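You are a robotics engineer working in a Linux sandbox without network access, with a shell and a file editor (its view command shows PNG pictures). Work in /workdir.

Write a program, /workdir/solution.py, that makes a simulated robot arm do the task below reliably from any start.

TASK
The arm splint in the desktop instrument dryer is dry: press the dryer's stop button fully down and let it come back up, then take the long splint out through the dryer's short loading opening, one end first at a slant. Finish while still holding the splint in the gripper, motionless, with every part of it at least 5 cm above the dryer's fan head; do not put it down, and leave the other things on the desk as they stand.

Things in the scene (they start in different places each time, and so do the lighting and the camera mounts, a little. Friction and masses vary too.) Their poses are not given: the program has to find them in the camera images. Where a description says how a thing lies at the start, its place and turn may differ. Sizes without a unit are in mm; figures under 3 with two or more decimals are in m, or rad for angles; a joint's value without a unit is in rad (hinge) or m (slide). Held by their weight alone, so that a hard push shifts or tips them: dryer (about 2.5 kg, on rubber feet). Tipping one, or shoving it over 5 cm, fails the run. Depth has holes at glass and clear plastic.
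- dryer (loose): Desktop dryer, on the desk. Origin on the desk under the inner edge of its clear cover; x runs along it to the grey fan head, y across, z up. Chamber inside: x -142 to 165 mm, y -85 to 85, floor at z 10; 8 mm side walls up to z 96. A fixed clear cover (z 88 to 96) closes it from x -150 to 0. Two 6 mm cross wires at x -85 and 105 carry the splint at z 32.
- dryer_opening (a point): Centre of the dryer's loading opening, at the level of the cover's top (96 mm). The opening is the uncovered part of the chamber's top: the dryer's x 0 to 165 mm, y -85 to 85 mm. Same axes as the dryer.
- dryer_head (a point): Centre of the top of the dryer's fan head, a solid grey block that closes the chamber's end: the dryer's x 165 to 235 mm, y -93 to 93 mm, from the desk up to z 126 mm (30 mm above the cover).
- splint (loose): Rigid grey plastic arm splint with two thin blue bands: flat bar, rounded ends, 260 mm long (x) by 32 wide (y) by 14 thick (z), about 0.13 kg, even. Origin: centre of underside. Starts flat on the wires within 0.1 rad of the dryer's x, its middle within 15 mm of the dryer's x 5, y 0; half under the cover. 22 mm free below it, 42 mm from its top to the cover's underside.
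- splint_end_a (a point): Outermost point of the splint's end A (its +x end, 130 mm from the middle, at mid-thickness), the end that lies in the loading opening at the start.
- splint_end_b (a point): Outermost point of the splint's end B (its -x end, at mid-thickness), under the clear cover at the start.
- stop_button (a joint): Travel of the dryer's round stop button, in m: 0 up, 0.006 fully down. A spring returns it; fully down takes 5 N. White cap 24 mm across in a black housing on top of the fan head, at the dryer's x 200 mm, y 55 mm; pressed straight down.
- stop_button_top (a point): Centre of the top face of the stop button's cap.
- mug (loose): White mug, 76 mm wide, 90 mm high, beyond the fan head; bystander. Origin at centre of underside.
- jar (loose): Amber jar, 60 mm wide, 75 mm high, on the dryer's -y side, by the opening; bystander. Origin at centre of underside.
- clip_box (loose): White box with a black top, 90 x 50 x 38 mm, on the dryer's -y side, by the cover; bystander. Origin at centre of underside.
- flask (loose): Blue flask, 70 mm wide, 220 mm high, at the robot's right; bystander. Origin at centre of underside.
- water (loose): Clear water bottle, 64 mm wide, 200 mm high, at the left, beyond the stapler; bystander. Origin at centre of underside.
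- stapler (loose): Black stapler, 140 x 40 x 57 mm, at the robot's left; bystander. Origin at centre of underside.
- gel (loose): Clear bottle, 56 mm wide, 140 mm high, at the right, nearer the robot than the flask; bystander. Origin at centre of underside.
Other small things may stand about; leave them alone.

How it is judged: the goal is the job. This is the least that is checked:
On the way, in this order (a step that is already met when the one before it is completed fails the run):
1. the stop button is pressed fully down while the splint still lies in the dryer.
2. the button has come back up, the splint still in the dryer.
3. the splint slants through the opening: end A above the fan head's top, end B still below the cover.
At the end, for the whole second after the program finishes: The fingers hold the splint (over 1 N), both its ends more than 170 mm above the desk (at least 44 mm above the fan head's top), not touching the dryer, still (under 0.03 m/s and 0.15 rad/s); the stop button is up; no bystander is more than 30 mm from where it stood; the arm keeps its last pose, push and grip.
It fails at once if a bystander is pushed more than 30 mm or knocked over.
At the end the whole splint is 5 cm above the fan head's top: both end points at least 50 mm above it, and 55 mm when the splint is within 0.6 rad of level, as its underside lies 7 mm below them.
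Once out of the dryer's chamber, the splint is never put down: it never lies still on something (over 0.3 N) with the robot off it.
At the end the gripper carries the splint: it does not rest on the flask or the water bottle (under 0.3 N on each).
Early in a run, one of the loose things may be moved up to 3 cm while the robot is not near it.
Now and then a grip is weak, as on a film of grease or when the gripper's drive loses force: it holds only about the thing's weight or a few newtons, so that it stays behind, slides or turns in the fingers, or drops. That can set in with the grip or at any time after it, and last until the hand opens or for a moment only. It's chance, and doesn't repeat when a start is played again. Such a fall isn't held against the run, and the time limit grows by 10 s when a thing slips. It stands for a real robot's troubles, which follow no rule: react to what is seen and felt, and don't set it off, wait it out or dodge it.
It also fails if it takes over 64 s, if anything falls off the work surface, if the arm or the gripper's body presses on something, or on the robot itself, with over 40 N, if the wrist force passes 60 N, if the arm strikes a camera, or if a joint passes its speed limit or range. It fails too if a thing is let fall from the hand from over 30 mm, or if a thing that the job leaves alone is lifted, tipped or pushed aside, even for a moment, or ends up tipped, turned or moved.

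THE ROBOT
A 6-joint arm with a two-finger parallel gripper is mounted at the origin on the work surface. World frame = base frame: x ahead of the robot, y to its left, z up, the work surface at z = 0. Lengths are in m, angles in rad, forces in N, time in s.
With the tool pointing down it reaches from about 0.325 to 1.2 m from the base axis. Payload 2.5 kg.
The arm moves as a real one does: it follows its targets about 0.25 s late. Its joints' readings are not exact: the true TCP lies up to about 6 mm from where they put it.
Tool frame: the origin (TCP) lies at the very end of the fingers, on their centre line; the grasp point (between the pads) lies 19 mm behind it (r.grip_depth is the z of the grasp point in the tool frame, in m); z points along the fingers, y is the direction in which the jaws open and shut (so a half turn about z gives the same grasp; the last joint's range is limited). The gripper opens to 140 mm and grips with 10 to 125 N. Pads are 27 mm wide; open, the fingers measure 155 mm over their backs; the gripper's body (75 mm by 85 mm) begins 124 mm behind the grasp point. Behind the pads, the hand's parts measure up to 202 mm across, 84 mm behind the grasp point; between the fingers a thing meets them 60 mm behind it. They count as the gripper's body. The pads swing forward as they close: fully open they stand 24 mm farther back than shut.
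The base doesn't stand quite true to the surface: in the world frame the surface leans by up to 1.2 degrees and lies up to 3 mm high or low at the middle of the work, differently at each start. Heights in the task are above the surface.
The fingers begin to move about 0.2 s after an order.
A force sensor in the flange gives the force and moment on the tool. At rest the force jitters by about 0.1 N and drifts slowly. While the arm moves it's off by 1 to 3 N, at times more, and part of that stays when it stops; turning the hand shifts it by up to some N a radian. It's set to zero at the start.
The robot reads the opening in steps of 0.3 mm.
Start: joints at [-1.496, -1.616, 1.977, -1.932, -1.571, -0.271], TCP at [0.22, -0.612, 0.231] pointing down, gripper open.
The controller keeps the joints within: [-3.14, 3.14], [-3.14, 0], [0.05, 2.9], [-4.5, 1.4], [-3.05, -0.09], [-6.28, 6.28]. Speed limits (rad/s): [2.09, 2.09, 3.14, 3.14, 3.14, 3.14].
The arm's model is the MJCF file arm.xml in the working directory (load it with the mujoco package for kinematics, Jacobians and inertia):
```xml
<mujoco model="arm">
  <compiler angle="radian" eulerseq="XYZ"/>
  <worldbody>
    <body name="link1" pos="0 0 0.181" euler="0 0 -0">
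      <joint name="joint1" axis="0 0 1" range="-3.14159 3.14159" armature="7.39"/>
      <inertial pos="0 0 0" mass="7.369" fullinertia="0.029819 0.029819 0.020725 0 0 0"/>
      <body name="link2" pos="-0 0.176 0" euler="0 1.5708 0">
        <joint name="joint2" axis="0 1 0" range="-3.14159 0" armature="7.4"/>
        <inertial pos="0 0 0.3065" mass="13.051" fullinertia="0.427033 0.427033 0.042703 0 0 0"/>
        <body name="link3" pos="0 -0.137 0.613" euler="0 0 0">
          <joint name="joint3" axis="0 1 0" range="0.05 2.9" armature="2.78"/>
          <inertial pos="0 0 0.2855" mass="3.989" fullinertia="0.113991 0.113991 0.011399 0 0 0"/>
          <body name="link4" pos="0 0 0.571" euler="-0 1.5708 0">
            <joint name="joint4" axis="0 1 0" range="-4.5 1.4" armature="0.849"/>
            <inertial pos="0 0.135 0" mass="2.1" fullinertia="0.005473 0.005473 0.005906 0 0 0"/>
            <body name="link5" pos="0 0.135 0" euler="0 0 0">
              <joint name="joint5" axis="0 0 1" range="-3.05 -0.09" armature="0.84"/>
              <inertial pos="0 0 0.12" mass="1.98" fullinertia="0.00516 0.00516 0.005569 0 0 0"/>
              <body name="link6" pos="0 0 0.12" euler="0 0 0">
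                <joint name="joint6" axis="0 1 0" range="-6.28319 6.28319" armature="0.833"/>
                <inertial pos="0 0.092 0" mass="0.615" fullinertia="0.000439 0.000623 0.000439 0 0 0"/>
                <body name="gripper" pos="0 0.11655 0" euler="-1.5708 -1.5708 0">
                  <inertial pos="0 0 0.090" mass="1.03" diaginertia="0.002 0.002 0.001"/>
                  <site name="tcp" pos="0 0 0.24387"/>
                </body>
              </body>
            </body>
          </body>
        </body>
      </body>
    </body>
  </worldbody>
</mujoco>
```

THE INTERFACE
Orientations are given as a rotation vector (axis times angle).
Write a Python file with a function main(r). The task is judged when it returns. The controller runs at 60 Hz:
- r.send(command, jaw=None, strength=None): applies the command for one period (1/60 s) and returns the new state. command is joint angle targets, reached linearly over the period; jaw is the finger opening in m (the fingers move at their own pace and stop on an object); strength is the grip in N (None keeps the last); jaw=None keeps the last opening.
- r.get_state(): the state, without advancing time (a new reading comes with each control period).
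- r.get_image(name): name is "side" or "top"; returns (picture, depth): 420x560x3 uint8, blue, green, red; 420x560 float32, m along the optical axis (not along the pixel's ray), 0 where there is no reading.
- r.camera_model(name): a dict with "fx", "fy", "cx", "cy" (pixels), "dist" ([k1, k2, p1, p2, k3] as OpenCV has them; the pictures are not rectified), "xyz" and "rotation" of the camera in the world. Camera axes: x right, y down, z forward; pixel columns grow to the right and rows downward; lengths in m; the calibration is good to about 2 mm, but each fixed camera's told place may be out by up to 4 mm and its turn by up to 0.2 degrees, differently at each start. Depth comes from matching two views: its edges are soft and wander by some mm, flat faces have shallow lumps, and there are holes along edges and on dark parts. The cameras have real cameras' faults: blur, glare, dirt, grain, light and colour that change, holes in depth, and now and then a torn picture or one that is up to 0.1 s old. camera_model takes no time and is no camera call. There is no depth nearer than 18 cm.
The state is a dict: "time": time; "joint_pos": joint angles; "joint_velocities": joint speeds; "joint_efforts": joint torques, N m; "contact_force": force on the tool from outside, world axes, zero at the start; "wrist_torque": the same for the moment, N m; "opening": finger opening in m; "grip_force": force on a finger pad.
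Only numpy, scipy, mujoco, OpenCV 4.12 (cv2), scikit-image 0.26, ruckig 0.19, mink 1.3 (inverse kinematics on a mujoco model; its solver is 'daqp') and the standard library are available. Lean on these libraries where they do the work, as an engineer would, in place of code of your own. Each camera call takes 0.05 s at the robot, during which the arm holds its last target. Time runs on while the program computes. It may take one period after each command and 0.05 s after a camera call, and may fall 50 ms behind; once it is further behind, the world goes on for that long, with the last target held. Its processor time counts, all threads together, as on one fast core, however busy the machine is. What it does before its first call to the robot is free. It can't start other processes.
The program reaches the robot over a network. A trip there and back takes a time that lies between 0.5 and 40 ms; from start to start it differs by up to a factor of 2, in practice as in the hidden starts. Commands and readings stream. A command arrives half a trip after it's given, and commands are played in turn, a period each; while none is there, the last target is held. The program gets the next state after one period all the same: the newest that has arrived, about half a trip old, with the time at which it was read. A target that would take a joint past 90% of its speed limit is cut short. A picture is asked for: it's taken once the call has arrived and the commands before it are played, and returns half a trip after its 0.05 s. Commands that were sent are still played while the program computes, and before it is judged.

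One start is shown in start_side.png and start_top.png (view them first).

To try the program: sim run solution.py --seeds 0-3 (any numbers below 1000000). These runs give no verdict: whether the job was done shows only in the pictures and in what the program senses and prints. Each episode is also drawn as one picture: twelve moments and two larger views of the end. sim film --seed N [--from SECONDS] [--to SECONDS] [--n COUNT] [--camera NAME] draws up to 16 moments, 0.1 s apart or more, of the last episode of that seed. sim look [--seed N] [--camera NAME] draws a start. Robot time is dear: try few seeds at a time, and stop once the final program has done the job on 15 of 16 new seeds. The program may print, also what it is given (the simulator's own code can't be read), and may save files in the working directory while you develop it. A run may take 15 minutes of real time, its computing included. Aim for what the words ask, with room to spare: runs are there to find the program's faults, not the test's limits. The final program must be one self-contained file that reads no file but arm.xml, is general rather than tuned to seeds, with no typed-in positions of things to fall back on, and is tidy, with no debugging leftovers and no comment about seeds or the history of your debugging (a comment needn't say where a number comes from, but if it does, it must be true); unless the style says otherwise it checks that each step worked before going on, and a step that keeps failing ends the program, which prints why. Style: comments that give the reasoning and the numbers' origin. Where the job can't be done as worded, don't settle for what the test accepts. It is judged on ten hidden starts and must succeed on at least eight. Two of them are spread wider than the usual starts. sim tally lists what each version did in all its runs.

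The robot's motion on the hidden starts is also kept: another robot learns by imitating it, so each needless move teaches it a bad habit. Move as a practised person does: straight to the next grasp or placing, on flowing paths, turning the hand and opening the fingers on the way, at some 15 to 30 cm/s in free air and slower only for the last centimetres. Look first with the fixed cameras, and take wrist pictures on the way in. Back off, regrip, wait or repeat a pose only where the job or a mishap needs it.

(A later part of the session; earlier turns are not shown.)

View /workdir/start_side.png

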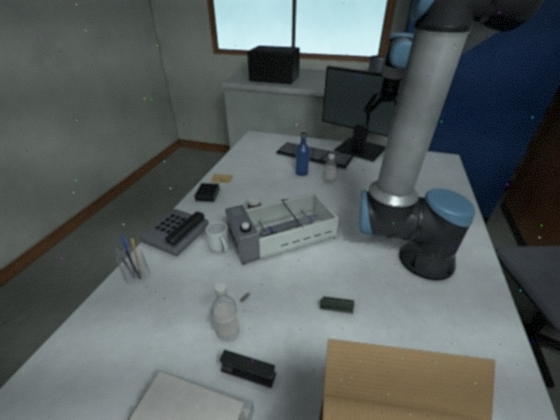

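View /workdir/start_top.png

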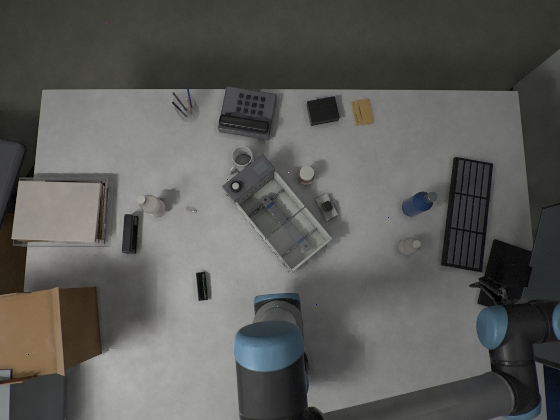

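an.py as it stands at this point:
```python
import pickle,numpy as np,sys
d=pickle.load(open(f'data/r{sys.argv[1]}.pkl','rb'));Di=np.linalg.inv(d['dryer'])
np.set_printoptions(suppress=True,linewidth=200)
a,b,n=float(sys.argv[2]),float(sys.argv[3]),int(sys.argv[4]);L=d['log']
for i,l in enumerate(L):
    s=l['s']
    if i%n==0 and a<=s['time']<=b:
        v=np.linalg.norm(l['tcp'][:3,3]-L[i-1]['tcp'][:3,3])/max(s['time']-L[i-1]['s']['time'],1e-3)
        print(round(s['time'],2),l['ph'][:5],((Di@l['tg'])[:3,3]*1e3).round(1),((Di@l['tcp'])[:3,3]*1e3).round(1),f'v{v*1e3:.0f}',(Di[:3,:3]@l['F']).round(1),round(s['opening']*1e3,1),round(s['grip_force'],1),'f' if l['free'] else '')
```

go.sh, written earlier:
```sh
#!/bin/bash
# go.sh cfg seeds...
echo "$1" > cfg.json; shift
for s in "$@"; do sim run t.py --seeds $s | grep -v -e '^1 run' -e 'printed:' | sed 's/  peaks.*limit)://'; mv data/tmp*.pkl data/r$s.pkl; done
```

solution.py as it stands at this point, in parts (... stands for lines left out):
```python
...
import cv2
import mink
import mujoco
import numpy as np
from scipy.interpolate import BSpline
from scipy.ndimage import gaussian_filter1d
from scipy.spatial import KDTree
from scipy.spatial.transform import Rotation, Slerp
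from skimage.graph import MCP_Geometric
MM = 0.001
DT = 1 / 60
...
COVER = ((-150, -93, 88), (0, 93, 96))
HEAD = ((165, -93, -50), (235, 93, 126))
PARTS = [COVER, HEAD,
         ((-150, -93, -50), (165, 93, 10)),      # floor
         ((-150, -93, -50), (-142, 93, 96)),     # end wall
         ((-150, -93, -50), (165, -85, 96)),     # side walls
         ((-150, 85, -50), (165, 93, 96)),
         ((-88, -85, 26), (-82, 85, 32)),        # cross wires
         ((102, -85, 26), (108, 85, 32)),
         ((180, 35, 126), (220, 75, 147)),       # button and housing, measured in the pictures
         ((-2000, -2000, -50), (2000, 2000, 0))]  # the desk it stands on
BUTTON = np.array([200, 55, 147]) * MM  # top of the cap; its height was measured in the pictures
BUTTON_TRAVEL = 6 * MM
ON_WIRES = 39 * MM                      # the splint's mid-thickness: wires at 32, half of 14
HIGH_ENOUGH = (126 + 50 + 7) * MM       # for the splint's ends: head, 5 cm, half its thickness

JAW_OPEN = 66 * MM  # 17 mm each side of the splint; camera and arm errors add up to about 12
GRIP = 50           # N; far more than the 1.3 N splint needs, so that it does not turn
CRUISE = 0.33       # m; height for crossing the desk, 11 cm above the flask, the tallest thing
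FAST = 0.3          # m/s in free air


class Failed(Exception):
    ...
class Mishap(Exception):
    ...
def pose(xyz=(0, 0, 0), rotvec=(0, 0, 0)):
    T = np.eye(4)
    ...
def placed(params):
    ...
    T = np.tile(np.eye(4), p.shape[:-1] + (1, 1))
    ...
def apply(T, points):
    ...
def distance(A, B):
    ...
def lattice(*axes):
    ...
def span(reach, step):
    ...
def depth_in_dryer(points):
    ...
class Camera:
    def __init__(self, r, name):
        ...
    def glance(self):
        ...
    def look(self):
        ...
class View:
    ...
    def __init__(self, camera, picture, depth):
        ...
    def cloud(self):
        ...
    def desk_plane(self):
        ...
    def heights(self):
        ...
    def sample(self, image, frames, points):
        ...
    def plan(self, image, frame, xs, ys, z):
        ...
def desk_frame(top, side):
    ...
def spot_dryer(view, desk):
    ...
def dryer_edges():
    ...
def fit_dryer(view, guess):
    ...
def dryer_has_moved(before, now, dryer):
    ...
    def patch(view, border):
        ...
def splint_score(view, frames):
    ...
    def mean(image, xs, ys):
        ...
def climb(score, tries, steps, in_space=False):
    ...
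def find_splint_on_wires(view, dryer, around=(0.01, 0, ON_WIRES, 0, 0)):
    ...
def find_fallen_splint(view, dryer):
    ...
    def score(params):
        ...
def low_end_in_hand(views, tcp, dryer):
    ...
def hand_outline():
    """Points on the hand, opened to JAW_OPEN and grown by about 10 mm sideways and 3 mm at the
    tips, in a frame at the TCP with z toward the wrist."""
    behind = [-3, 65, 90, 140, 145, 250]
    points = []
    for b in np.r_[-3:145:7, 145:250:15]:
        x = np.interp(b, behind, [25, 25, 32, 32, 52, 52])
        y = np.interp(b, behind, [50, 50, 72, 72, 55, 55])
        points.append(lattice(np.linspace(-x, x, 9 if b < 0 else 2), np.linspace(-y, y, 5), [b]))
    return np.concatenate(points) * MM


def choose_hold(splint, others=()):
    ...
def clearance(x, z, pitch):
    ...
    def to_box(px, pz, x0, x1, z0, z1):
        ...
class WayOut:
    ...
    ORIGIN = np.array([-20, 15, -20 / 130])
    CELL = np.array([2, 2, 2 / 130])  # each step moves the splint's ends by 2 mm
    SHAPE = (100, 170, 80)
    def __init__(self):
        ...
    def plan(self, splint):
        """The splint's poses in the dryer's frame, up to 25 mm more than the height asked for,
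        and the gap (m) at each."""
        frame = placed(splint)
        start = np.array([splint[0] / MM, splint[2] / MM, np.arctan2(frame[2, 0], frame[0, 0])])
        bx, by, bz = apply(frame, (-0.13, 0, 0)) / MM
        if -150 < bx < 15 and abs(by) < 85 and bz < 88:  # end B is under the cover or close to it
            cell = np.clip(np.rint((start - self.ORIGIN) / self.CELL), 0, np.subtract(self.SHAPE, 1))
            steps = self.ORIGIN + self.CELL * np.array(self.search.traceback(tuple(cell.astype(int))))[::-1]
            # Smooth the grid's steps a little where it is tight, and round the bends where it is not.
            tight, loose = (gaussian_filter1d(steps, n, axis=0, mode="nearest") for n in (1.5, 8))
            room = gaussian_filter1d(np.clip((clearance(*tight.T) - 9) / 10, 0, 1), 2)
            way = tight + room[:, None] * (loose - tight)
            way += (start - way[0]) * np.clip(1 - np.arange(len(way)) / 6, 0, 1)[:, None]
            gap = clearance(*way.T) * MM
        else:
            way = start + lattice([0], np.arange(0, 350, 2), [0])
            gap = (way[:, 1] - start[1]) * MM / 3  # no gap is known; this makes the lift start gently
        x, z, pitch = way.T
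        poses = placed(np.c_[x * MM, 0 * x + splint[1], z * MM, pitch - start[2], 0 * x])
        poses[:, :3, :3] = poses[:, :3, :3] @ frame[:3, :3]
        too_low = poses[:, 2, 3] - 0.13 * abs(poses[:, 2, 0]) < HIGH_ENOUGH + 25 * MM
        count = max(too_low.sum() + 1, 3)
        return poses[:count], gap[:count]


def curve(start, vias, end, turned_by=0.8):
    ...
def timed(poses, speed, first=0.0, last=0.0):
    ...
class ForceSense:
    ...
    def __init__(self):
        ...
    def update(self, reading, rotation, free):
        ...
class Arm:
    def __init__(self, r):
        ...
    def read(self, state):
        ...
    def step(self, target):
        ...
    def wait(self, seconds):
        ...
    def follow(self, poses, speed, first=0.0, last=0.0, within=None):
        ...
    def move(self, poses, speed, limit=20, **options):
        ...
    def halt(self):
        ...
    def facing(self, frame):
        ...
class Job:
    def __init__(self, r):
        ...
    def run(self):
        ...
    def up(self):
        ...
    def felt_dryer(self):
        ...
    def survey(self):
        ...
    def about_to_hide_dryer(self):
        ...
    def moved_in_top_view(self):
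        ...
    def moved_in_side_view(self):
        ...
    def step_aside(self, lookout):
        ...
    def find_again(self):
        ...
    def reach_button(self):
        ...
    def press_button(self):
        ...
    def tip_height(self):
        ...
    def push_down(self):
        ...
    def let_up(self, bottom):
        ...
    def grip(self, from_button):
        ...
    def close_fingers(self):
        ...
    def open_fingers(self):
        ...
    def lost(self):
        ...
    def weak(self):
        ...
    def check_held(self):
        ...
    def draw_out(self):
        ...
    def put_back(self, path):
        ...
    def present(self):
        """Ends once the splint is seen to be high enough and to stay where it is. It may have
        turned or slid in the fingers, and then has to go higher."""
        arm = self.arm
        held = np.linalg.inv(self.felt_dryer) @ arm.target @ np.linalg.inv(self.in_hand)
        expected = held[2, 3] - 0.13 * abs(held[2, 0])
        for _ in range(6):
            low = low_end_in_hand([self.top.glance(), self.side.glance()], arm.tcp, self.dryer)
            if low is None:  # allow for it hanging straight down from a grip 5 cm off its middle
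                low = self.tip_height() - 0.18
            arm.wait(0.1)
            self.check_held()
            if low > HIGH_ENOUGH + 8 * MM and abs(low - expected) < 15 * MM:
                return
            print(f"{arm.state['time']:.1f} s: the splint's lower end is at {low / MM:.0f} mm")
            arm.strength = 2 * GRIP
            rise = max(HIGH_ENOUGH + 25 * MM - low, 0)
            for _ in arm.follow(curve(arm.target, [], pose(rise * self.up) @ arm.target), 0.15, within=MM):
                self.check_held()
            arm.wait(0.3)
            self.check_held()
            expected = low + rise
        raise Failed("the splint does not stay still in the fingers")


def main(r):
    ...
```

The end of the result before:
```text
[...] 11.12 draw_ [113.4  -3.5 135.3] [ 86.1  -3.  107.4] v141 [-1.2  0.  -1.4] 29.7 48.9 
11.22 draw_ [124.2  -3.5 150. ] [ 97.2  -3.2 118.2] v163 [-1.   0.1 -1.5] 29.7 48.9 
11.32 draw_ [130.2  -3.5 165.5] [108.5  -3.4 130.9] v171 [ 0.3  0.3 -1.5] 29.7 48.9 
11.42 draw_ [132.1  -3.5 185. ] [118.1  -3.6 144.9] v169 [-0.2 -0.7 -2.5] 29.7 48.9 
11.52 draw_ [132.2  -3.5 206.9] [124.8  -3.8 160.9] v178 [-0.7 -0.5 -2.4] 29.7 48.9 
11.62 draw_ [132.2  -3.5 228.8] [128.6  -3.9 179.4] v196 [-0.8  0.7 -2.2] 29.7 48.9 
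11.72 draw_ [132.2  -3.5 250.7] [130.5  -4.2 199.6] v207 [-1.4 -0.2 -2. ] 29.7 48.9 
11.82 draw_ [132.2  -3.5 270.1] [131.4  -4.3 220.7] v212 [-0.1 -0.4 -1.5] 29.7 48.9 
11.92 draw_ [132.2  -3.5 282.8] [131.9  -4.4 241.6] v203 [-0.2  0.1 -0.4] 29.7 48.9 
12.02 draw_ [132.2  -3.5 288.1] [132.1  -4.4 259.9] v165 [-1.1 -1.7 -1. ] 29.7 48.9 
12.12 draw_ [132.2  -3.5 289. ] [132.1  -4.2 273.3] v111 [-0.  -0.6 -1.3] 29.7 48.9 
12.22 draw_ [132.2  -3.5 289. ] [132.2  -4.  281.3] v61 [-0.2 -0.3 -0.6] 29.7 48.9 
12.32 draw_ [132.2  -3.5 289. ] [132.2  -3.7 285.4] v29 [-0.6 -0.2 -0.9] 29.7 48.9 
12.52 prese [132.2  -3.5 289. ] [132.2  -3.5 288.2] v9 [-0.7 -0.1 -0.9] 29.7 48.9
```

```bash
cd /workdir; sed -i 's/\[25, 25, 32, 32, 52, 52\]/[24, 30, 34, 34, 52, 52]/' solution.py; ./go.sh '{}' 2 3 4 6 9 11 | grep -v drawn
```

```text
seed 2: ran (14.58 s)
 {'wrist_N': 14.22, 'joint_speed': 0.24}
    12.1 s: the splint's lower end is at 192 mm
    Done: the dryer is stopped and the splint is held clear above it.
    d0.64 | s1.85 | survey@0.0 D[ 534.1 -167.1] 33 S[ 5.   3.5 39.   0.  -3.2] | s1.82 | reach_button@0.0 F1.8 | trav4.5 | press_button@4.1 F14.6 dz2.5 | grip@6.1 F7.1 hold[  4.5  -0.  -12.9] lean23 | draw_out@8.6 F7.1 mid3.2 g48.6 | low192 | low206 | present@11.9 F2.6
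seed 3: ran (13.77 s)
 {'wrist_N': 14.4, 'joint_speed': 0.29}
    Done: the dryer is stopped and the splint is held clear above it.
    d0.56 | s1.77 | survey@0.0 D[ 505.3 -106.6] 55 S[-3.  -2.5 39.   0.  -3.2] | s1.79 | reach_button@0.0 F2.1 | trav4.4 | press_button@4.3 F14.1 dz0.5 | grip@6.4 F6.7 hold[ 14.5   0.  -12.9] lean23 | draw_out@8.9 F7.4 mid2.7 g48.8 | low197 | present@12.3 F1.5
seed 4: ran (13.34 s)
 {'wrist_N': 9.93, 'joint_speed': 0.26}
    Done: the dryer is stopped and the splint is held clear above it.
    d0.63 | s1.64 | survey@0.0 D[ 521.7 -100.3] 32 S[ 7.5 -4.  39.   0.  -3.2] | s1.58 | reach_button@0.0 F1.9 | trav4.9 | press_button@4.2 F10.4 dz8.1 | grip@6.0 F9.3 hold[ -0.5   0.  -12.9] lean23 | draw_out@8.5 F7.9 mid3.2 g48.9 | low206 | present@11.8 F1.9
seed 6: ran (13.22 s)
 {'wrist_N': 15.36, 'joint_speed': 0.27}
    Done: the dryer is stopped and the splint is held clear above it.
    d0.55 | s1.88 | survey@0.0 D[ 489.9 -137.4] 46 S[12.   1.5 39.   0.  -1.1] | s1.75 | reach_button@0.0 F2.1 | trav5.3 | press_button@4.2 F16.0 dz6.5 | grip@5.9 F7.9 hold[ -5.5   0.  -12.9] lean23 | draw_out@8.4 F8.0 mid3.6 g48.8 | low205 | present@11.7 F2.1
seed 9: ran (13.37 s)
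 {'wrist_N': 14.65, 'joint_speed': 0.26}
    Done: the dryer is stopped and the splint is held clear above it.
    d0.54 | s1.64 | survey@0.0 D[ 602.5 -231.8] 64 S[ 6.5  9.  39.   0.   4. ] | s1.66 | reach_button@0.0 F1.7 | trav4.9 | press_button@4.1 F14.7 dz3.9 | grip@6.1 F5.9 hold[  4.5   0.  -12.9] lean23 | draw_out@8.5 F6.3 mid3.8 g48.8 | low197 | present@11.9 F2.4
seed 11: ran (13.35 s)
 {'wrist_N': 13.58, 'joint_speed': 0.27}
    Done: the dryer is stopped and the splint is held clear above it.
    d0.41 | s0.92 | survey@0.0 D[ 426.5 -185.5] 30 S[-1.  10.  39.   0.  -3.2] | s1.33 | reach_button@0.0 F1.8 | trav5.0 | press_button@3.9 F13.8 dz0.8 | grip@6.0 F8.7 hold[  9.5   0.  -12.9] lean23 | draw_out@8.5 F9.1 mid3.1 g48.8 | low199 | present@11.8 F1.8
```

```bash
cd /workdir; cat > e.py <<'E'
import pickle,sys
from solution import *
np.set_printoptions(suppress=True,linewidth=200,precision=1)
class R:
    def __init__(s,m): s.m=m
    def camera_model(s,n): return s.m[n]
W=WayOut();ims=[]
for s in (1,8,2,3,4,6,9,11):
    d=pickle.load(open(f'data/r{s}.pkl','rb'));r=R(d['m']);D=d['dryer'];sp=d['notes'][0][3]
    P,g=W.plan(sp);E=P[-1];o=[]
    for n,i,x in d['pics'][-2:]:
        v=View(Camera(r,n),*x);w=v.cloud()[v.depth>0];p=apply(np.linalg.inv(D@E),w)*1e3
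        p=p[(abs(p[:,1])<30)&(abs(p[:,2])<30)&(abs(p[:,0])<160)]
        o+=[n,np.array([np.median(p[(p[:,0]>a)&(p[:,0]<b),2]) if ((p[:,0]>a)&(p[:,0]<b)).sum()>3 else np.nan for a,b in((-130,-90),(-90,-50),(50,90),(90,130))]),np.percentile(p[:,0],[1,99])]
        im=np.clip(x[0]*(110/x[0].mean()),0,255).astype('u1');q=apply(v.camera.P@D@E,np.array([(-130,-16,7),(130,-16,7),(130,16,7),(-130,16,7)])*MM);q=q[:,:2]/q[:,2:];c=q.mean(0).astype(int)
        im=cv2.resize(im[c[1]-50:c[1]+50,c[0]-50:c[0]+50],None,fx=4,fy=4,interpolation=2);cv2.polylines(im,[np.int32((q-c+50.5)*4)],True,(0,0,255));ims.append(im)
    print(s,round(np.degrees(np.arcsin(E[2,0]))),g[8:].min().round(4),*o)
cv2.imwrite('a.png',np.vstack([np.hstack(ims[i*4:i*4+4]) for i in range(4)]))
E
python e.py
```

View /workdir/a.png

```text
1 41 0.0044 top [ nan  nan -3.6 -2. ] [ 25.8 116.6] side [-5.3 -5.6 -5.6 -5.5] [-122.4  109.9]
8 41 0.0044 top [nan nan 4.4 5.8] [ 16.6 126.6] side [-1.9 -1.7 -1.  -1.2] [-124.2  127.9]
2 41 0.0044 top [ nan  nan 12.1  9.7] [-37.5 127.5] side [-5.4 -0.8  3.6  1. ] [-112.4  130.8]
3 41 0.0044 top [nan nan 3.  1.5] [ 30.2 123.8] side [ nan -8.3 -2.8 -6.3] [-80.9 123.2]
4 41 0.0044 top [ nan  nan 10.3  9.3] [ 21.8 121.9] side [-2.2  0.1 -3.4 -5.4] [-116.4  131.8]
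6 41 0.0044 top [nan nan 6.2 2.1] [  8.4 125.7] side [-3.3 -3.4 -4.5 -1.9] [-100.6  131.7]
9 41 0.0044 top [ nan  nan -4.  -0.1] [ 10.8 126. ] side [ -9.8  -9.9 -13.2 -17.2] [-144.1  119.6]
11 41 0.0044 top [nan 4.8 7.4 6.1] [-51.4 121.9] side [-8.7 -4.2 -4.2 -5.6] [-94.3 127. ]
```

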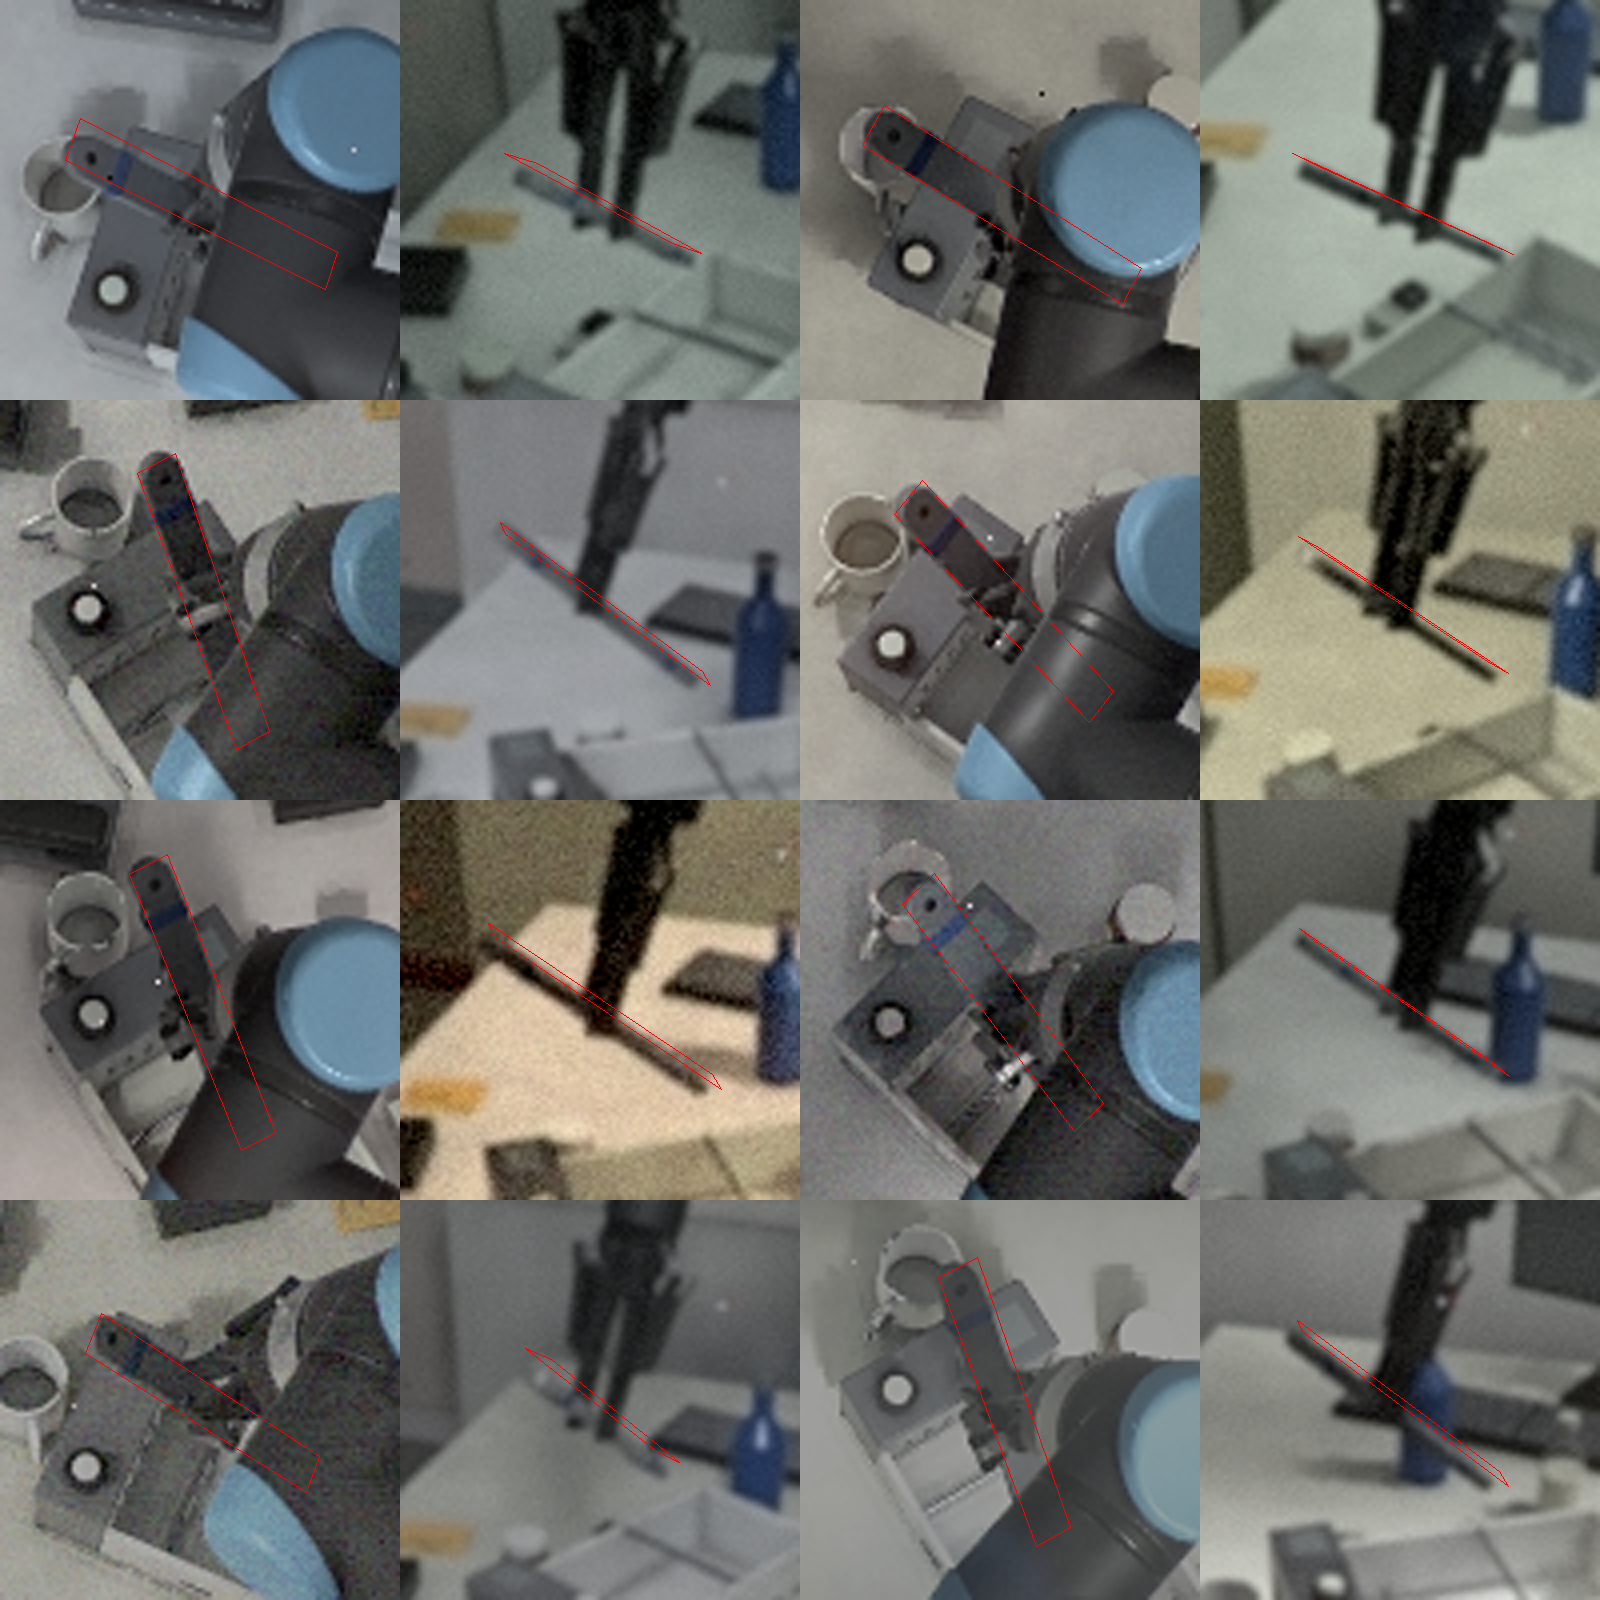

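```bash
cd /workdir; python - <<'E'
s=open('solution.py').read()
s=s.replace("BUTTON = np.array([200, 55, 147]) * MM  # top of the cap; its height was measured in the pictures","BUTTON = np.array([200, 55, 150]) * MM  # top of the cap; its height was measured by touch")
s=s.replace("(220, 75, 147)),       # button and housing, measured in the pictures","(220, 75, 150)),       # button and housing (measured)")
s=s.replace("HIGH_ENOUGH + 25 * MM","HIGH_ENOUGH + SPARE")
s=s.replace("up to 25 mm more than the height asked for,","until its lower end is high enough,")
s=s.replace("half its thickness\n","half its thickness\nSPARE = 35 * MM                         # aimed for on top of that\n")
s=s.replace("""        for _ in range(6):
            low =""","""        # The first look is compared with the plan, which it was seen to undercut by up to 16 mm;
        # later looks are compared with the one before.
        for tolerance in (25, 12, 12, 12, 12, 12):
            low =""").replace("abs(low - expected) < 15 * MM","abs(low - expected) < tolerance * MM")
open('solution.py','w').write(s)
E
./go.sh '{"drop":40}' 12; ./go.sh '{"drop":76}' 13;  ./go.sh '{"drop":110}' 14; ./go.sh '{"drop":240}' 15
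```

```text
seed 12: ran (22.46 s, 0.24 s of it while the program computed)
 {'wrist_N': 45.63, 'joint_speed': 0.34}
    11.0 s: the grip went weak
    Done: the dryer is stopped and the splint is held clear above it.
    d0.72 | s1.79 | survey@0.0 D[532.5  75. ] 37 S[ 3.  -6.5 39.   0.  -3.4] | s1.78 | reach_button@0.0 F2.1 | trav4.9 | press_button@4.7 F10.2 dz2.1 | grip@6.8 F8.5 hold[  4.5  -0.  -12.9] lean23 | put_back@10.1 F49.1 | draw_out@9.3 F49.1 mid49.1 g0.0 | d0.70 | s1.79 | find_again@11.0 F3.1 D[532.5  75. ] 37 S[19.2 -1.4 39.   0.  -1.4] | grip@13.7 F7.9 hold[ -4.1   0.  -13.4] lean17 | draw_out@17.6 F8.4 mid2.8 g48.9 | low214 | present@21.0 F1.6
seed 12 drawn, picture: /workdir/pics/film_31_12.png
seed 13: ran (45.63 s, 0.77 s of it while the program computed)
 {'wrist_N': 26.18, 'joint_speed': 0.3}
    11.1 s: the splint slipped out of the fingers
    17.9 s: the splint bumped; giving way
    18.9 s: the splint bumped; giving way
    19.6 s: the splint bumped; giving way
    20.6 s: the splint bumped; giving way
    22.1 s: the splint kept catching
    29.0 s: the splint bumped; giving way
    29.9 s: the splint bumped; giving way
    30.7 s: the splint bumped; giving way
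    31.7 s: the splint bumped; giving way
    33.2 s: the splint kept catching
    40.1 s: the splint bumped; giving way
    41.0 s: the splint bumped; giving way
    41.8 s: the splint bumped; giving way
    42.8 s: the splint bumped; giving way
    44.3 s: the splint kept catching
    Stopped: the splint could not be taken out in four attempts.
    d0.68 | s1.69 | survey@0.0 D[534.2  39.4] 41 S[-1.5  9.5 39.   0.  -4.9] | s1.56 | reach_button@0.0 F1.7 | trav4.7 | press_button@4.7 F10.3 dz2.0 | grip@6.9 F7.1 hold[ 14.5   0.  -12.9] lean23 | draw_out@9.4 F7.5 mid2.4 g0.0 | d0.62 | s1.62 | find_again@11.1 F2.9 D[534.2  39. ] 41 S[33.7 11.  39.   0.  -6.5] | grip@13.7 F7.3 hold[ -1.4   0.  -13.9] lean6 | put_back@21.2 F5.2 | draw_out@17.4 F26.6 mid26.6 g0.0 | d0.65 | s1.68 | find_again@22.1 F2.3 D[534.   39.2] 41 S[34.1 12.7 39.   0.  -7.3] | grip@24.8 F7.1 hold[ -1.4  -0.  -13.9] lean6 | put_back@32.3 F4.8 | draw_out@28.5 F24.9 mid24.9 g0.0 | d0.64 | s1.58 | find_again@33.2 F2.1 D[534.2  39. ] 41 S[33.7 15.4 39.   0.  -8.2] | grip@35.9 F7.4 hold[ -1.4  -0.  -13.9] lean6 | put_back@43.4 F4.8 | draw_out@39.6 F25.2 mid25.2 g0.0
seed 13 drawn, picture: /workdir/pics/film_32_13.png
seed 14: ran (49.33 s, 0.78 s of it while the program computed)
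 {'wrist_N': 21.09, 'joint_speed': 0.32}
    11.4 s: the splint slipped out of the fingers
    18.1 s: the splint bumped; giving way
    19.1 s: the splint bumped; giving way
    19.9 s: the splint bumped; giving way
    21.0 s: the splint bumped; giving way
    22.7 s: the splint kept catching
    29.8 s: the splint bumped; giving way
    30.8 s: the splint bumped; giving way
    31.6 s: the splint bumped; giving way
    32.7 s: the splint bumped; giving way
    34.7 s: the splint kept catching
    41.8 s: the splint bumped; giving way
    43.0 s: the splint bumped; giving way
    44.0 s: the splint bumped; giving way
    Done: the dryer is stopped and the splint is held clear above it.
    d0.62 | s1.56 | survey@0.0 D[ 451.1 -184.3] 68 S[ 6.   2.5 39.   0.   2. ] | s1.59 | reach_button@0.0 F1.8 | trav4.3 | press_button@4.1 F20.8 dz-0.5 | grip@6.2 F8.1 hold[  4.5   0.  -12.9] lean23 | draw_out@8.7 F8.6 mid3.1 g0.0 | d0.62 | s1.55 | find_again@11.4 F5.2 D[ 451.1 -184.3] 68 S[34.4 13.8 39.   0.  11.5] | grip@13.8 F7.3 hold[ -2.8  -0.  -13.7] lean11 | put_back@21.6 F4.1 | draw_out@17.6 F19.3 mid19.3 g0.0 | d0.62 | s1.51 | find_again@22.7 F3.5 D[ 451.1 -184.3] 68 S[33.9 17.6 39.   0.  11.5] | grip@25.5 F7.2 hold[ -2.8   0.  -13.7] lean11 | put_back@33.4 F6.9 | draw_out@29.3 F19.3 mid19.3 g0.0 | d0.62 | s1.57 | find_again@34.7 F2.9 D[ 451.1 -184.3] 68 S[32.9 21.4 39.   0.  11.7] | grip@37.6 F7.1 hold[ 10.   0. -14.] lean0 | draw_out@41.3 F8.8 mid8.8 g49.2 | low201 | present@47.7 F1.6
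seed 14 drawn, picture: /workdir/pics/film_33_14.png
seed 15: ran (25.38 s, 0.23 s of it while the program computed)
 {'wrist_N': 13.88, 'joint_speed': 0.29}
    12.4 s: the splint slipped out of the fingers
    18.9 s: the splint bumped; giving way
    20.1 s: the splint bumped; giving way
    Done: the dryer is stopped and the splint is held clear above it.
    d0.68 | s1.56 | survey@0.0 D[ 452. -166.] 48 S[10.5 -7.5 39.   0.  -1.7] | s1.55 | reach_button@0.0 F1.9 | trav5.2 | press_button@4.0 F14.2 dz-2.4 | grip@6.3 F7.6 hold[ -0.5   0.  -12.9] lean23 | draw_out@8.9 F8.2 mid2.8 g0.0 | low0 | present@12.2 F0.8 | d0.67 | s1.57 | find_again@12.4 F2.4 D[ 451.6 -166. ] 48 S[35.8  4.7 39.   0.  10.9] | grip@14.7 F7.2 hold[ -1.4   0.  -13.9] lean6 | draw_out@18.4 F8.6 mid8.6 g49.2 | low196 | present@23.9 F1.5
seed 15 drawn, picture: /workdir/pics/film_34_15.png
```

```bash
cd /workdir; python an.py 12 9.5 10.8 2; echo; python an.py 13 16.9 21 3; echo; python an.py 15 18.2 21 4
```

```text
9.51 draw_ [ 8.1 -6.8 33.4] [ 7.7 -6.8 28.8] v7 [-0.  -0.1  0.7] 30.0 48.8 
9.54 draw_ [ 8.4 -6.8 35.2] [ 7.6 -6.7 29.1] v10 [ 0.1 -0.1 -0.2] 30.0 48.8 
9.57 draw_ [ 8.9 -6.8 37.4] [ 7.7 -6.7 29.6] v16 [ 0.2 -0.2 -0.5] 30.0 48.8 
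9.61 draw_ [ 9.8 -6.8 40. ] [ 7.7 -6.6 30.3] v22 [ 0.3 -0.  -0.6] 30.0 48.8 
9.64 draw_ [11.2 -6.8 42.7] [ 7.8 -6.7 31.2] v29 [ 0.2 -0.1 -0.7] 30.0 48.8 
9.68 draw_ [13.2 -6.8 45.1] [ 8.  -6.7 32.3] v37 [ 0.2 -0.1 -1. ] 30.0 48.8 
9.71 draw_ [15.4 -6.8 47.4] [ 8.4 -6.7 33.7] v46 [ 0.1 -0.  -1.4] 30.0 48.8 
9.74 draw_ [17.5 -6.8 49.7] [ 9.  -6.7 35.3] v53 [ 0.3 -0.2 -1.3] 30.0 48.8 
9.78 draw_ [19.7 -6.8 52.2] [ 9.8 -6.7 37. ] v60 [ 0.4 -0.  -1.6] 30.0 48.8 
9.81 draw_ [21.9 -6.8 54.6] [10.8 -6.7 38.9] v67 [ 0.7  0.2 -1.7] 30.0 48.8 
9.84 draw_ [24.2 -6.8 57. ] [12.1 -6.7 40.9] v71 [ 0.6  0.4 -1.5] 30.0 48.8 
9.88 draw_ [26.3 -6.8 59.1] [13.5 -6.7 43. ] v77 [-0. -0. -1.] 30.0 48.8 
9.91 draw_ [28.4 -6.8 61.2] [15.  -6.7 45.1] v81 [-0.  -0.2 -1.3] 30.0 48.8 
9.94 draw_ [30.1 -6.8 63. ] [16.7 -6.6 47.2] v78 [-0.   0.2 -1. ] 30.0 48.8 
9.97 draw_ [31.4 -6.8 64.7] [18.5 -6.6 49.4] v85 [ 0.4  0.3 -0.9] 30.0 48.8 
10.01 draw_ [32.7 -6.8 66.3] [20.4 -6.6 51.6] v86 [ 0.3  0.3 -0.7] 30.0 48.8 
10.04 draw_ [33.9 -6.8 67.8] [22.2 -6.6 53.7] v82 [ 0.1 -0.5 -0.6] 30.0 48.8 
10.07 draw_ [23.1 -6.8 54.6] [23.9 -6.6 55.7] v80 [ 0.2 -0.4 -0.1] 36.0 0.0 
10.11 put_b [23.  -6.8 55. ] [25.6 -6.7 57.7] v77 [ 0.  -0.2 -0.5] 43.3 0.0 
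10.14 put_b [22.8 -6.8 55.5] [26.9 -6.7 59.3] v57 [-1.  -0.3  1.4] 44.9 0.0 
10.18 put_b [22.  -6.8 54.7] [27.2 -6.8 59.8] v9 [-0.7 -0.   1.5] 44.9 0.0 
10.21 put_b [21.2 -6.8 53.8] [26.8 -6.7 59.6] v17 [-0.4 -0.1  0.7] 44.9 0.0 
10.24 put_b [20.4 -6.8 52.9] [26.2 -6.7 59.1] v26 [ 0.2 -0.2  0. ] 44.9 0.0 
10.28 put_b [19.5 -6.8 52. ] [25.5 -6.7 58.3] v31 [ 0.5 -0.1 -0.4] 39.2 0.0 
10.31 put_b [18.7 -6.8 51. ] [24.8 -6.7 57.5] v34 [ 0.6 -0.4 -0.4] 31.0 0.0 
10.34 put_b [17.9 -6.8 50.1] [24.  -6.7 56.6] v36 [ 0.7 -0.3 -0. ] 22.8 0.0 
10.38 put_b [17.  -6.8 49.2] [23.1 -6.7 55.7] v37 [0.3 0.2 0.2] 14.2 0.0 
10.41 put_b [16.2 -6.8 48.2] [22.3 -6.7 54.8] v38 [0.4 0.3 0.6] 6.0 0.0 
10.44 put_b [15.3 -6.8 47.3] [21.4 -6.7 53.9] v38 [0.5 0.3 0.5] 0.6 0.1 
10.47 put_b [14.4 -6.8 46.4] [20.8 -6.8 53.1] v27 [ 3.1  1.6 11.7] 0.0 9.9 
10.51 put_b [20.9 -6.9 53.8] [20.6 -7.2 52.7] v15 [ 5.   5.7 27. ] 0.0 17.2 
10.54 put_b [20.9 -6.9 53.8] [20.4 -7.6 52.5] v14 [ 6.5  9.5 41.5] 0.0 24.1 
10.57 put_b [20.9 -6.9 53.8] [20.5 -7.8 52.5] v8 [ 6.9 11.5 47.2] 0.0 24.1 
10.61 put_b [20.9 -6.9 53.8] [20.6 -7.9 52.6] v6 [ 5.1 11.  43.3] 0.0 20.2 
10.64 put_b [20.9 -6.9 53.8] [20.7 -7.9 52.8] v6 [ 4.2  9.  36.1] 0.0 16.1 
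10.68 put_b [20.9 -6.9 53.8] [20.7 -7.8 53. ] v7 [ 3.6  6.7 28.8] 0.0 12.3 
10.71 put_b [20.9 -6.9 53.8] [20.7 -7.7 53.2] v6 [ 2.8  4.6 22.3] 0.0 9.3 
10.74 put_b [20.9 -6.9 53.8] [20.8 -7.6 53.3] v4 [ 1.4  2.1 17.4] 5.7 7.7 
10.78 put_b [20.9 -6.9 53.8] [20.8 -7.5 53.5] v5 [ 0.9  1.9 14.1] 13.9 5.9 

16.9 grip [32.3 11.2 27.1] [32.7 11.2 31.1] v30 [ 0.3 -0.1  0.6] 66.0 0.0 
16.95 grip [32.3 11.2 27.1] [32.6 11.2 29.9] v22 [ 0.4 -0.6  0.7] 66.0 0.0 
17.0 grip [32.3 11.2 27.1] [32.5 11.2 29. ] v15 [ 0.2 -0.4  0.6] 66.0 0.0 
17.05 grip [32.3 11.2 27.1] [32.4 11.2 28.4] v10 [ 0.4 -0.3  0.3] 66.0 0.0 
17.1 grip [32.3 11.2 27.1] [32.4 11.2 28. ] v8 [ 0.2 -0.1  0.2] 66.0 0.0 
17.15 grip [32.3 11.2 27.1] [32.4 11.2 27.7] v6 [ 0.1 -0.1  0.2] 66.0 0.0 
17.2 grip [32.3 11.2 27.1] [32.3 11.2 27.5] v3 [ 0.2 -0.   0.4] 55.9 0.0 
17.25 grip [32.3 11.2 27.1] [32.3 11.2 27.4] v2 [0.2 0.1 0.6] 43.6 0.0 
17.3 grip [32.3 11.2 27.1] [32.3 11.1 27.3] v4 [1.1 6.1 3.9] 31.3 10.1 
17.35 grip [32.3 11.2 27.1] [32.5 10.9 27.5] v2 [-0.2  0.9  6.5] 29.4 50.6 
17.4 grip [32.3 11.2 27.1] [32.5 10.9 27.5] v1 [-0.7  0.6  6.9] 29.4 50.7 
17.45 draw_ [31.9 11.2 27.5] [32.6 10.8 27.5] v1 [-0.8  0.7  7.3] 29.4 50.7 
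17.5 draw_ [31.3 11.2 28.1] [32.5 10.8 27.5] v1 [-0.6  0.7  7.4] 29.4 50.7 
17.55 draw_ [30.5 11.2 29. ] [32.5 10.9 27.6] v3 [0.5 0.2 5.1] 29.4 50.5 
17.6 draw_ [29.3 11.2 30.2] [32.2 11.  27.7] v8 [0.7 0.1 1.8] 29.4 50.2 
17.65 draw_ [27.9 11.2 31.7] [31.6 11.2 27.9] v14 [ 0.3  0.2 -0.5] 29.4 50.0 
17.7 draw_ [26.4 11.2 33.5] [31.  11.3 28.3] v18 [ 0.4  0.2 -1.4] 29.4 50.0 
17.75 draw_ [24.4 11.2 36. ] [30.2 11.3 29.1] v24 [ 0.3 -0.3 -1.7] 29.4 50.0 
17.8 draw_ [22.4 11.2 39.5] [29.3 11.4 30.1] v31 [ 1.  -0.6 -4.1] 29.4 49.8 
17.85 draw_ [21.7 11.2 43.4] [28.1 11.5 31.5] v39 [ 1.9  0.6 -6.5] 29.4 49.5 
17.9 draw_ [28.1 11.5 31. ] [26.8 11.5 33.4] v49 [ 3.3  0.6 -7.2] 29.4 49.5 
17.95 draw_ [28.8 11.5 30. ] [25.8 11.5 35.3] v31 [ 0.9  0.2 -5.7] 29.4 49.5 
18.0 draw_ [29.6 11.5 28.9] [25.8 11.5 35.4] v10 [ 1.   0.4 -5.6] 29.4 49.4 
18.05 draw_ [30.5 11.4 27.7] [26.1 11.5 34.4] v26 [-0.4 -0.1 -4.4] 29.4 49.6 
18.1 draw_ [31.3 11.4 26.6] [26.9 11.5 33.1] v31 [ 0.  -0.1 -1.8] 29.4 49.9 
18.15 draw_ [31.6 11.3 26.2] [27.8 11.5 31.8] v33 [-0.2 -0.1  0. ] 29.4 50.0 
18.2 draw_ [31.6 11.3 26.2] [28.7 11.4 30.5] v30 [-1.  -0.1  1.9] 29.4 50.1 
18.25 draw_ [31.6 11.3 26.2] [29.4 11.3 29.3] v25 [-1.5  0.2  3.6] 29.4 50.3 
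18.3 draw_ [31.6 11.3 26.2] [30.  11.3 28.5] v19 [-1.4  0.2  4.2] 29.4 50.3 
18.35 draw_ [31.6 11.3 26.2] [30.5 11.2 27.8] v14 [-0.9  0.5  4.1] 29.4 50.3 
18.4 draw_ [31.6 11.3 26.2] [30.8 11.2 27.4] v8 [-2.9  1.6  9.9] 29.4 51.1 
18.45 draw_ [31.6 11.3 26.2] [31.2 11.  27.3] v8 [-4.4  2.1 16. ] 29.4 51.4 
18.5 draw_ [31.6 11.3 26.2] [31.4 10.8 27.3] v5 [-5.4  2.  18.9] 29.4 51.6 
18.55 draw_ [31.6 11.3 26.2] [31.6 10.7 27.3] v4 [-6.   2.2 21. ] 29.4 51.8 
18.6 draw_ [31.6 11.3 26.2] [31.7 10.6 27.3] v3 [-6.7  2.5 22.5] 29.4 51.9 
18.65 draw_ [31.6 11.3 26.2] [31.8 10.5 27.3] v2 [-6.9  2.6 23.6] 29.4 52.0 
18.7 draw_ [31.6 11.3 26.2] [31.8 10.5 27.2] v1 [-7.2  2.7 24.2] 29.4 52.0 
18.75 draw_ [31.6 11.3 26.2] [31.9 10.5 27.2] v1 [-7.1  2.7 24.6] 29.4 52.1 
18.8 draw_ [31.6 11.3 26.2] [31.9 10.4 27.3] v1 [-7.5  2.7 24.7] 29.4 52.1 
18.85 draw_ [31.4 11.3 26.4] [31.9 10.4 27.2] v0 [-7.6  3.  25.1] 29.4 52.1 
18.9 draw_ [31.6 10.8 28.5] [31.9 10.4 27.3] v2 [-7.5  2.9 25.4] 29.4 52.1 
18.95 draw_ [31.6 11.4 29.4] [31.9 10.4 27.4] v4 [-5.8  1.8 19.6] 29.4 51.5 
19.0 draw_ [31.6 11.5 29.5] [31.8 10.5 27.6] v6 [-2.6 -0.5  9.3] 29.4 50.5 
19.05 draw_ [31.6 11.5 29.5] [31.7 10.8 27.9] v8 [-0.7 -1.2  4.5] 29.4 50.3 
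19.1 draw_ [31.6 11.5 29.5] [31.7 10.9 28.3] v8 [-0.5 -1.2  3.2] 29.4 50.3 
19.15 draw_ [31.6 11.5 29.5] [31.7 11.1 28.6] v7 [-0.3 -0.9  2. ] 29.4 50.2 
19.2 draw_ [31.1 11.6 28.8] [31.7 11.2 28.9] v5 [-0.3 -0.8  1.6] 29.4 50.1 
19.25 draw_ [30.1 11.6 29.5] [31.6 11.2 29. ] v3 [-0.1 -0.7  1.3] 29.4 50.1 
19.3 draw_ [28.9 11.6 30.8] [31.5 11.2 29.1] v4 [ 0.3 -0.5  1.3] 29.4 50.1 
19.35 draw_ [27.4 11.6 32.3] [31.2 11.4 29.2] v10 [ 0.8 -0.3  1.2] 29.4 50.1 
19.4 draw_ [25.7 11.6 34.3] [30.6 11.5 29.5] v17 [0.9 0.1 0.3] 29.4 50.0 
19.45 draw_ [23.6 11.6 37.2] [29.8 11.6 30.2] v23 [ 0.6  0.2 -0.8] 29.4 50.0 
19.5 draw_ [22.  11.6 41. ] [28.7 11.7 31.1] v32 [ 0.5  0.  -1.7] 29.4 49.9 
19.55 draw_ [21.7 11.6 44.7] [27.4 11.7 32.6] v41 [ 1.5  0.3 -4.1] 29.4 49.6 
19.6 draw_ [27.1 11.8 32.9] [26.2 11.8 34.5] v49 [ 3.5  0.3 -7. ] 29.4 49.4 
19.65 draw_ [27.6 11.8 32.1] [25.2 11.9 36.8] v47 [ 2.8 -0.2 -6.5] 29.4 49.4 
19.7 draw_ [28.3 11.8 31. ] [24.9 11.9 37.7] v2 [ 2.3  0.1 -6.2] 29.4 49.4 
19.75 draw_ [29.1 11.8 29.8] [25.2 11.9 36.9] v23 [ 0.6 -0.  -5.9] 29.4 49.4 
19.8 draw_ [29.9 11.7 28.7] [25.7 11.9 35.6] v31 [-0.4 -0.2 -3.8] 29.4 49.7 
19.85 draw_ [30.2 11.7 28.3] [26.5 11.9 34.2] v33 [-0.4  0.2 -0.8] 29.4 49.9 
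19.9 draw_ [30.2 11.7 28.3] [27.4 11.8 32.8] v31 [-0.5  0.1  0.8] 29.4 50.0 
19.95 draw_ [30.2 11.7 28.3] [28.1 11.7 31.6] v26 [-0.7  0.5  2.6] 29.4 50.1 
20.0 draw_ [30.2 11.7 28.3] [28.6 11.7 30.7] v19 [-0.7  0.2  4.1] 29.4 50.2 
20.05 draw_ [30.2 11.7 28.3] [29.1 11.6 30. ] v14 [-0.8  0.5  4.2] 29.4 50.2 
20.1 draw_ [30.2 11.7 28.3] [29.4 11.6 29.5] v10 [-1.4  0.1  4.4] 29.4 50.3 
20.15 draw_ [30.2 11.7 28.3] [29.6 11.6 29.1] v7 [-1.6  0.2  4.5] 29.4 50.2 
20.2 draw_ [29.6 11.7 28.9] [29.7 11.6 28.9] v5 [-1.7 -0.2  4.6] 29.4 50.3 
20.25 draw_ [28.8 11.7 29.8] [29.8 11.6 28.7] v2 [-1.5  0.   4.4] 29.4 50.2 
20.3 draw_ [27.7 11.7 31. ] [29.8 11.6 28.8] v3 [-0.8  0.1  4.1] 29.4 50.2 
20.35 draw_ [25.7 11.7 33.4] [29.6 11.5 29. ] v8 [ 0.5 -0.   3.7] 29.4 50.3 
20.4 draw_ [23.7 11.7 36.8] [29.2 11.6 29.6] v17 [ 1.1 -0.3  3. ] 29.4 50.2 
20.45 draw_ [22.8 11.7 40.7] [28.4 11.6 30.5] v29 [ 1.1 -0.5  1.1] 29.4 50.0 
20.5 draw_ [22.9 11.7 44.4] [27.3 11.7 31.9] v40 [ 1.1 -0.5 -1.1] 29.4 49.9 
20.55 draw_ [23.2 11.7 48. ] [26.2 11.8 34. ] v48 [ 1.7 -0.6 -3.7] 29.4 49.6 
20.6 draw_ [23.7 11.7 51.6] [25.3 12.  36.4] v54 [ 3.3 -0.5 -7.2] 29.4 49.3 
20.65 draw_ [25.9 11.9 35. ] [24.8 12.  39.2] v59 [ 3.8 -0.5 -7.9] 29.4 49.3 
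20.7 draw_ [26.2 11.8 33.9] [24.6 12.  41.2] v20 [ 1.9 -0.6 -6. ] 29.4 49.3 
20.75 draw_ [26.5 11.7 33. ] [24.6 12.  40.8] v17 [ 2.6 -1.  -5.8] 29.4 49.4 
20.8 draw_ [26.8 11.7 31.9] [24.8 11.9 39.5] v31 [ 1.7 -0.5 -5.1] 29.4 49.5 
20.85 draw_ [27.2 11.6 30.6] [25.1 11.9 37.8] v34 [ 0.9  0.2 -3.5] 29.4 49.6 
20.9 draw_ [27.3 11.6 30.5] [25.5 11.9 36.2] v32 [ 0.4  0.4 -1.7] 29.4 49.8 
20.95 draw_ [27.3 11.6 30.5] [25.9 11.8 34.8] v28 [0.3 0.2 0. ] 29.4 49.9 
21.0 draw_ [27.3 11.6 30.5] [26.3 11.7 33.6] v24 [-0.1  0.1  0.8] 29.4 50.0 

18.2 grip [34.4  4.4 22.6] [34.5  4.4 23.1] v4 [-0.2 -0.3  0.7] 60.0 0.0 
18.27 grip [34.4  4.4 22.6] [34.5  4.4 22.9] v3 [-0.2 -0.4  0.8] 43.6 0.0 
18.33 grip [34.4  4.4 22.6] [34.4  4.3 22.9] v8 [-0.9 -3.   4.7] 29.4 50.6 
18.4 grip [34.4  4.4 22.6] [34.5  4.  23. ] v0 [-0.7  0.3  6.6] 29.4 50.3 
18.47 draw_ [33.9  4.4 22.9] [34.5  4.  23. ] v1 [-0.6  0.8  7.6] 29.4 50.4 
18.53 draw_ [32.8  4.4 23.6] [34.4  4.  23. ] v2 [-0.   0.8  7.3] 29.4 50.4 
18.6 draw_ [31.   4.4 25. ] [34.2  4.  23.1] v6 [ 0.6 -0.4  3.8] 29.4 50.0 
18.67 draw_ [29.2  4.4 26.5] [33.5  4.3 23.3] v15 [ 0.4 -0.3  0. ] 29.4 49.7 
18.73 draw_ [27.1  4.4 28.5] [32.5  4.5 23.9] v20 [ 0.3 -0.4 -0.8] 29.4 49.7 
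18.8 draw_ [24.4  4.4 31.8] [31.2  4.5 24.9] v27 [ 0.4 -0.  -1.6] 29.4 49.7 
18.87 draw_ [22.1  4.4 36.6] [29.6  4.7 26.3] v35 [ 1.5 -0.1 -4.1] 29.4 49.4 
18.93 draw_ [28.7  5.  26.8] [27.8  4.9 28.3] v46 [ 3.2  0.4 -7. ] 29.4 49.3 
19.0 draw_ [29.7  4.9 25.6] [26.2  4.9 30.9] v33 [ 0.5 -0.3 -5.6] 29.4 49.2 
19.07 draw_ [30.9  4.7 24.1] [26.3  4.8 30.8] v16 [-0.3 -0.2 -5.8] 29.4 49.2 
19.13 draw_ [32.1  4.6 22.7] [27.2  4.9 29.2] v31 [-0.4  0.2 -3.6] 29.4 49.5 
19.2 draw_ [32.2  4.6 22.5] [28.5  4.7 27.4] v33 [-0.5 -0.5 -0.3] 29.4 49.7 
19.27 draw_ [32.2  4.6 22.5] [29.7  4.6 25.9] v26 [-1.  -0.3  1.5] 29.4 49.9 
19.33 draw_ [32.2  4.6 22.5] [30.5  4.5 24.8] v18 [-1.1  0.2  3.3] 29.4 50.0 
19.4 draw_ [32.2  4.6 22.5] [31.1  4.4 24. ] v12 [-0.9 -0.   4.1] 29.4 50.0 
19.47 draw_ [32.2  4.6 22.5] [31.5  4.3 23.6] v8 [-1.  -0.1  4.2] 29.4 50.0 
19.53 draw_ [32.2  4.6 22.5] [31.7  4.2 23.3] v4 [-0.9 -0.1  4.7] 29.4 50.0 
19.6 draw_ [31.3  4.6 23.3] [31.8  4.2 23.1] v3 [-1.3  0.2  5. ] 29.4 50.1 
19.67 draw_ [30.4  4.6 24.1] [31.8  4.2 23.1] v3 [-1.   0.1  5.5] 29.4 50.1 
19.73 draw_ [28.7  4.6 25.7] [31.6  4.2 23.3] v6 [0.6 0.2 5.2] 29.4 50.1 
19.8 draw_ [26.2  4.6 28.5] [31.1  4.3 23.8] v14 [1.2 0.1 4.4] 29.4 50.1 
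19.87 draw_ [23.5  4.6 33. ] [30.1  4.3 24.7] v25 [1.  0.  2.4] 29.4 49.9 
19.93 draw_ [22.9  4.6 38. ] [28.5  4.6 26.3] v39 [ 0.8 -0.1 -0.3] 29.4 49.6 
20.0 draw_ [23.2  4.6 42.9] [26.9  4.8 28.8] v49 [ 1.4 -0.4 -2.7] 29.4 49.4 
20.07 draw_ [23.8  4.6 47.6] [25.7  5.1 32.1] v54 [ 3.2 -0.6 -6.2] 29.4 49.2 
20.13 draw_ [26.1  5.  31.6] [25.   5.3 35.9] v59 [ 3.9 -0.9 -7.2] 29.4 49.2 
20.2 draw_ [26.4  4.9 30.3] [24.7  5.2 38.1] v9 [ 1.7 -0.2 -5.8] 29.4 49.2 
20.27 draw_ [26.7  4.8 29.2] [24.9  5.2 36.8] v31 [ 3.5 -0.1 -5. ] 29.4 49.4 
20.33 draw_ [27.   4.6 27.8] [25.3  5.2 34.7] v34 [ 1.9 -0.2 -3.7] 29.4 49.5 
20.4 draw_ [27.3  4.4 26.4] [25.7  5.1 32.6] v31 [ 1.2 -0.3 -2.6] 29.4 49.7 
20.47 draw_ [27.3  4.4 26.4] [26.2  5.  30.7] v28 [ 0.7 -0.1 -0.9] 29.4 49.8 
20.53 draw_ [27.3  4.4 26.4] [26.6  4.8 29.2] v19 [ 0.1 -0.2  0.9] 29.4 49.9 
20.6 draw_ [27.3  4.4 26.4] [26.8  4.6 28.2] v14 [-0.2 -0.4  1.9] 29.4 50.0 
20.67 draw_ [27.3  4.4 26.4] [27.   4.5 27.5] v9 [-0.9  0.   2.5] 29.4 50.0 
20.73 draw_ [26.7  4.4 27.2] [27.1  4.4 27.1] v6 [-0.9  0.4  2.8] 29.4 50.0 
20.8 draw_ [25.4  4.4 29.2] [27.1  4.4 26.9] v2 [-0.4  0.   2.8] 29.4 50.0 
20.87 draw_ [24.2  4.4 33.9] [26.9  4.4 27.2] v8 [0.5 0.  2.5] 29.4 50.0 
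20.93 draw_ [24.2  4.4 38.7] [26.3  4.4 28.3] v25 [ 0.5 -0.4  1.1] 29.4 49.9 
21.0 draw_ [24.7  4.4 43.5] [25.7  4.6 30.4] v38 [ 1.5 -0.6 -0.9] 29.4 49.8
```

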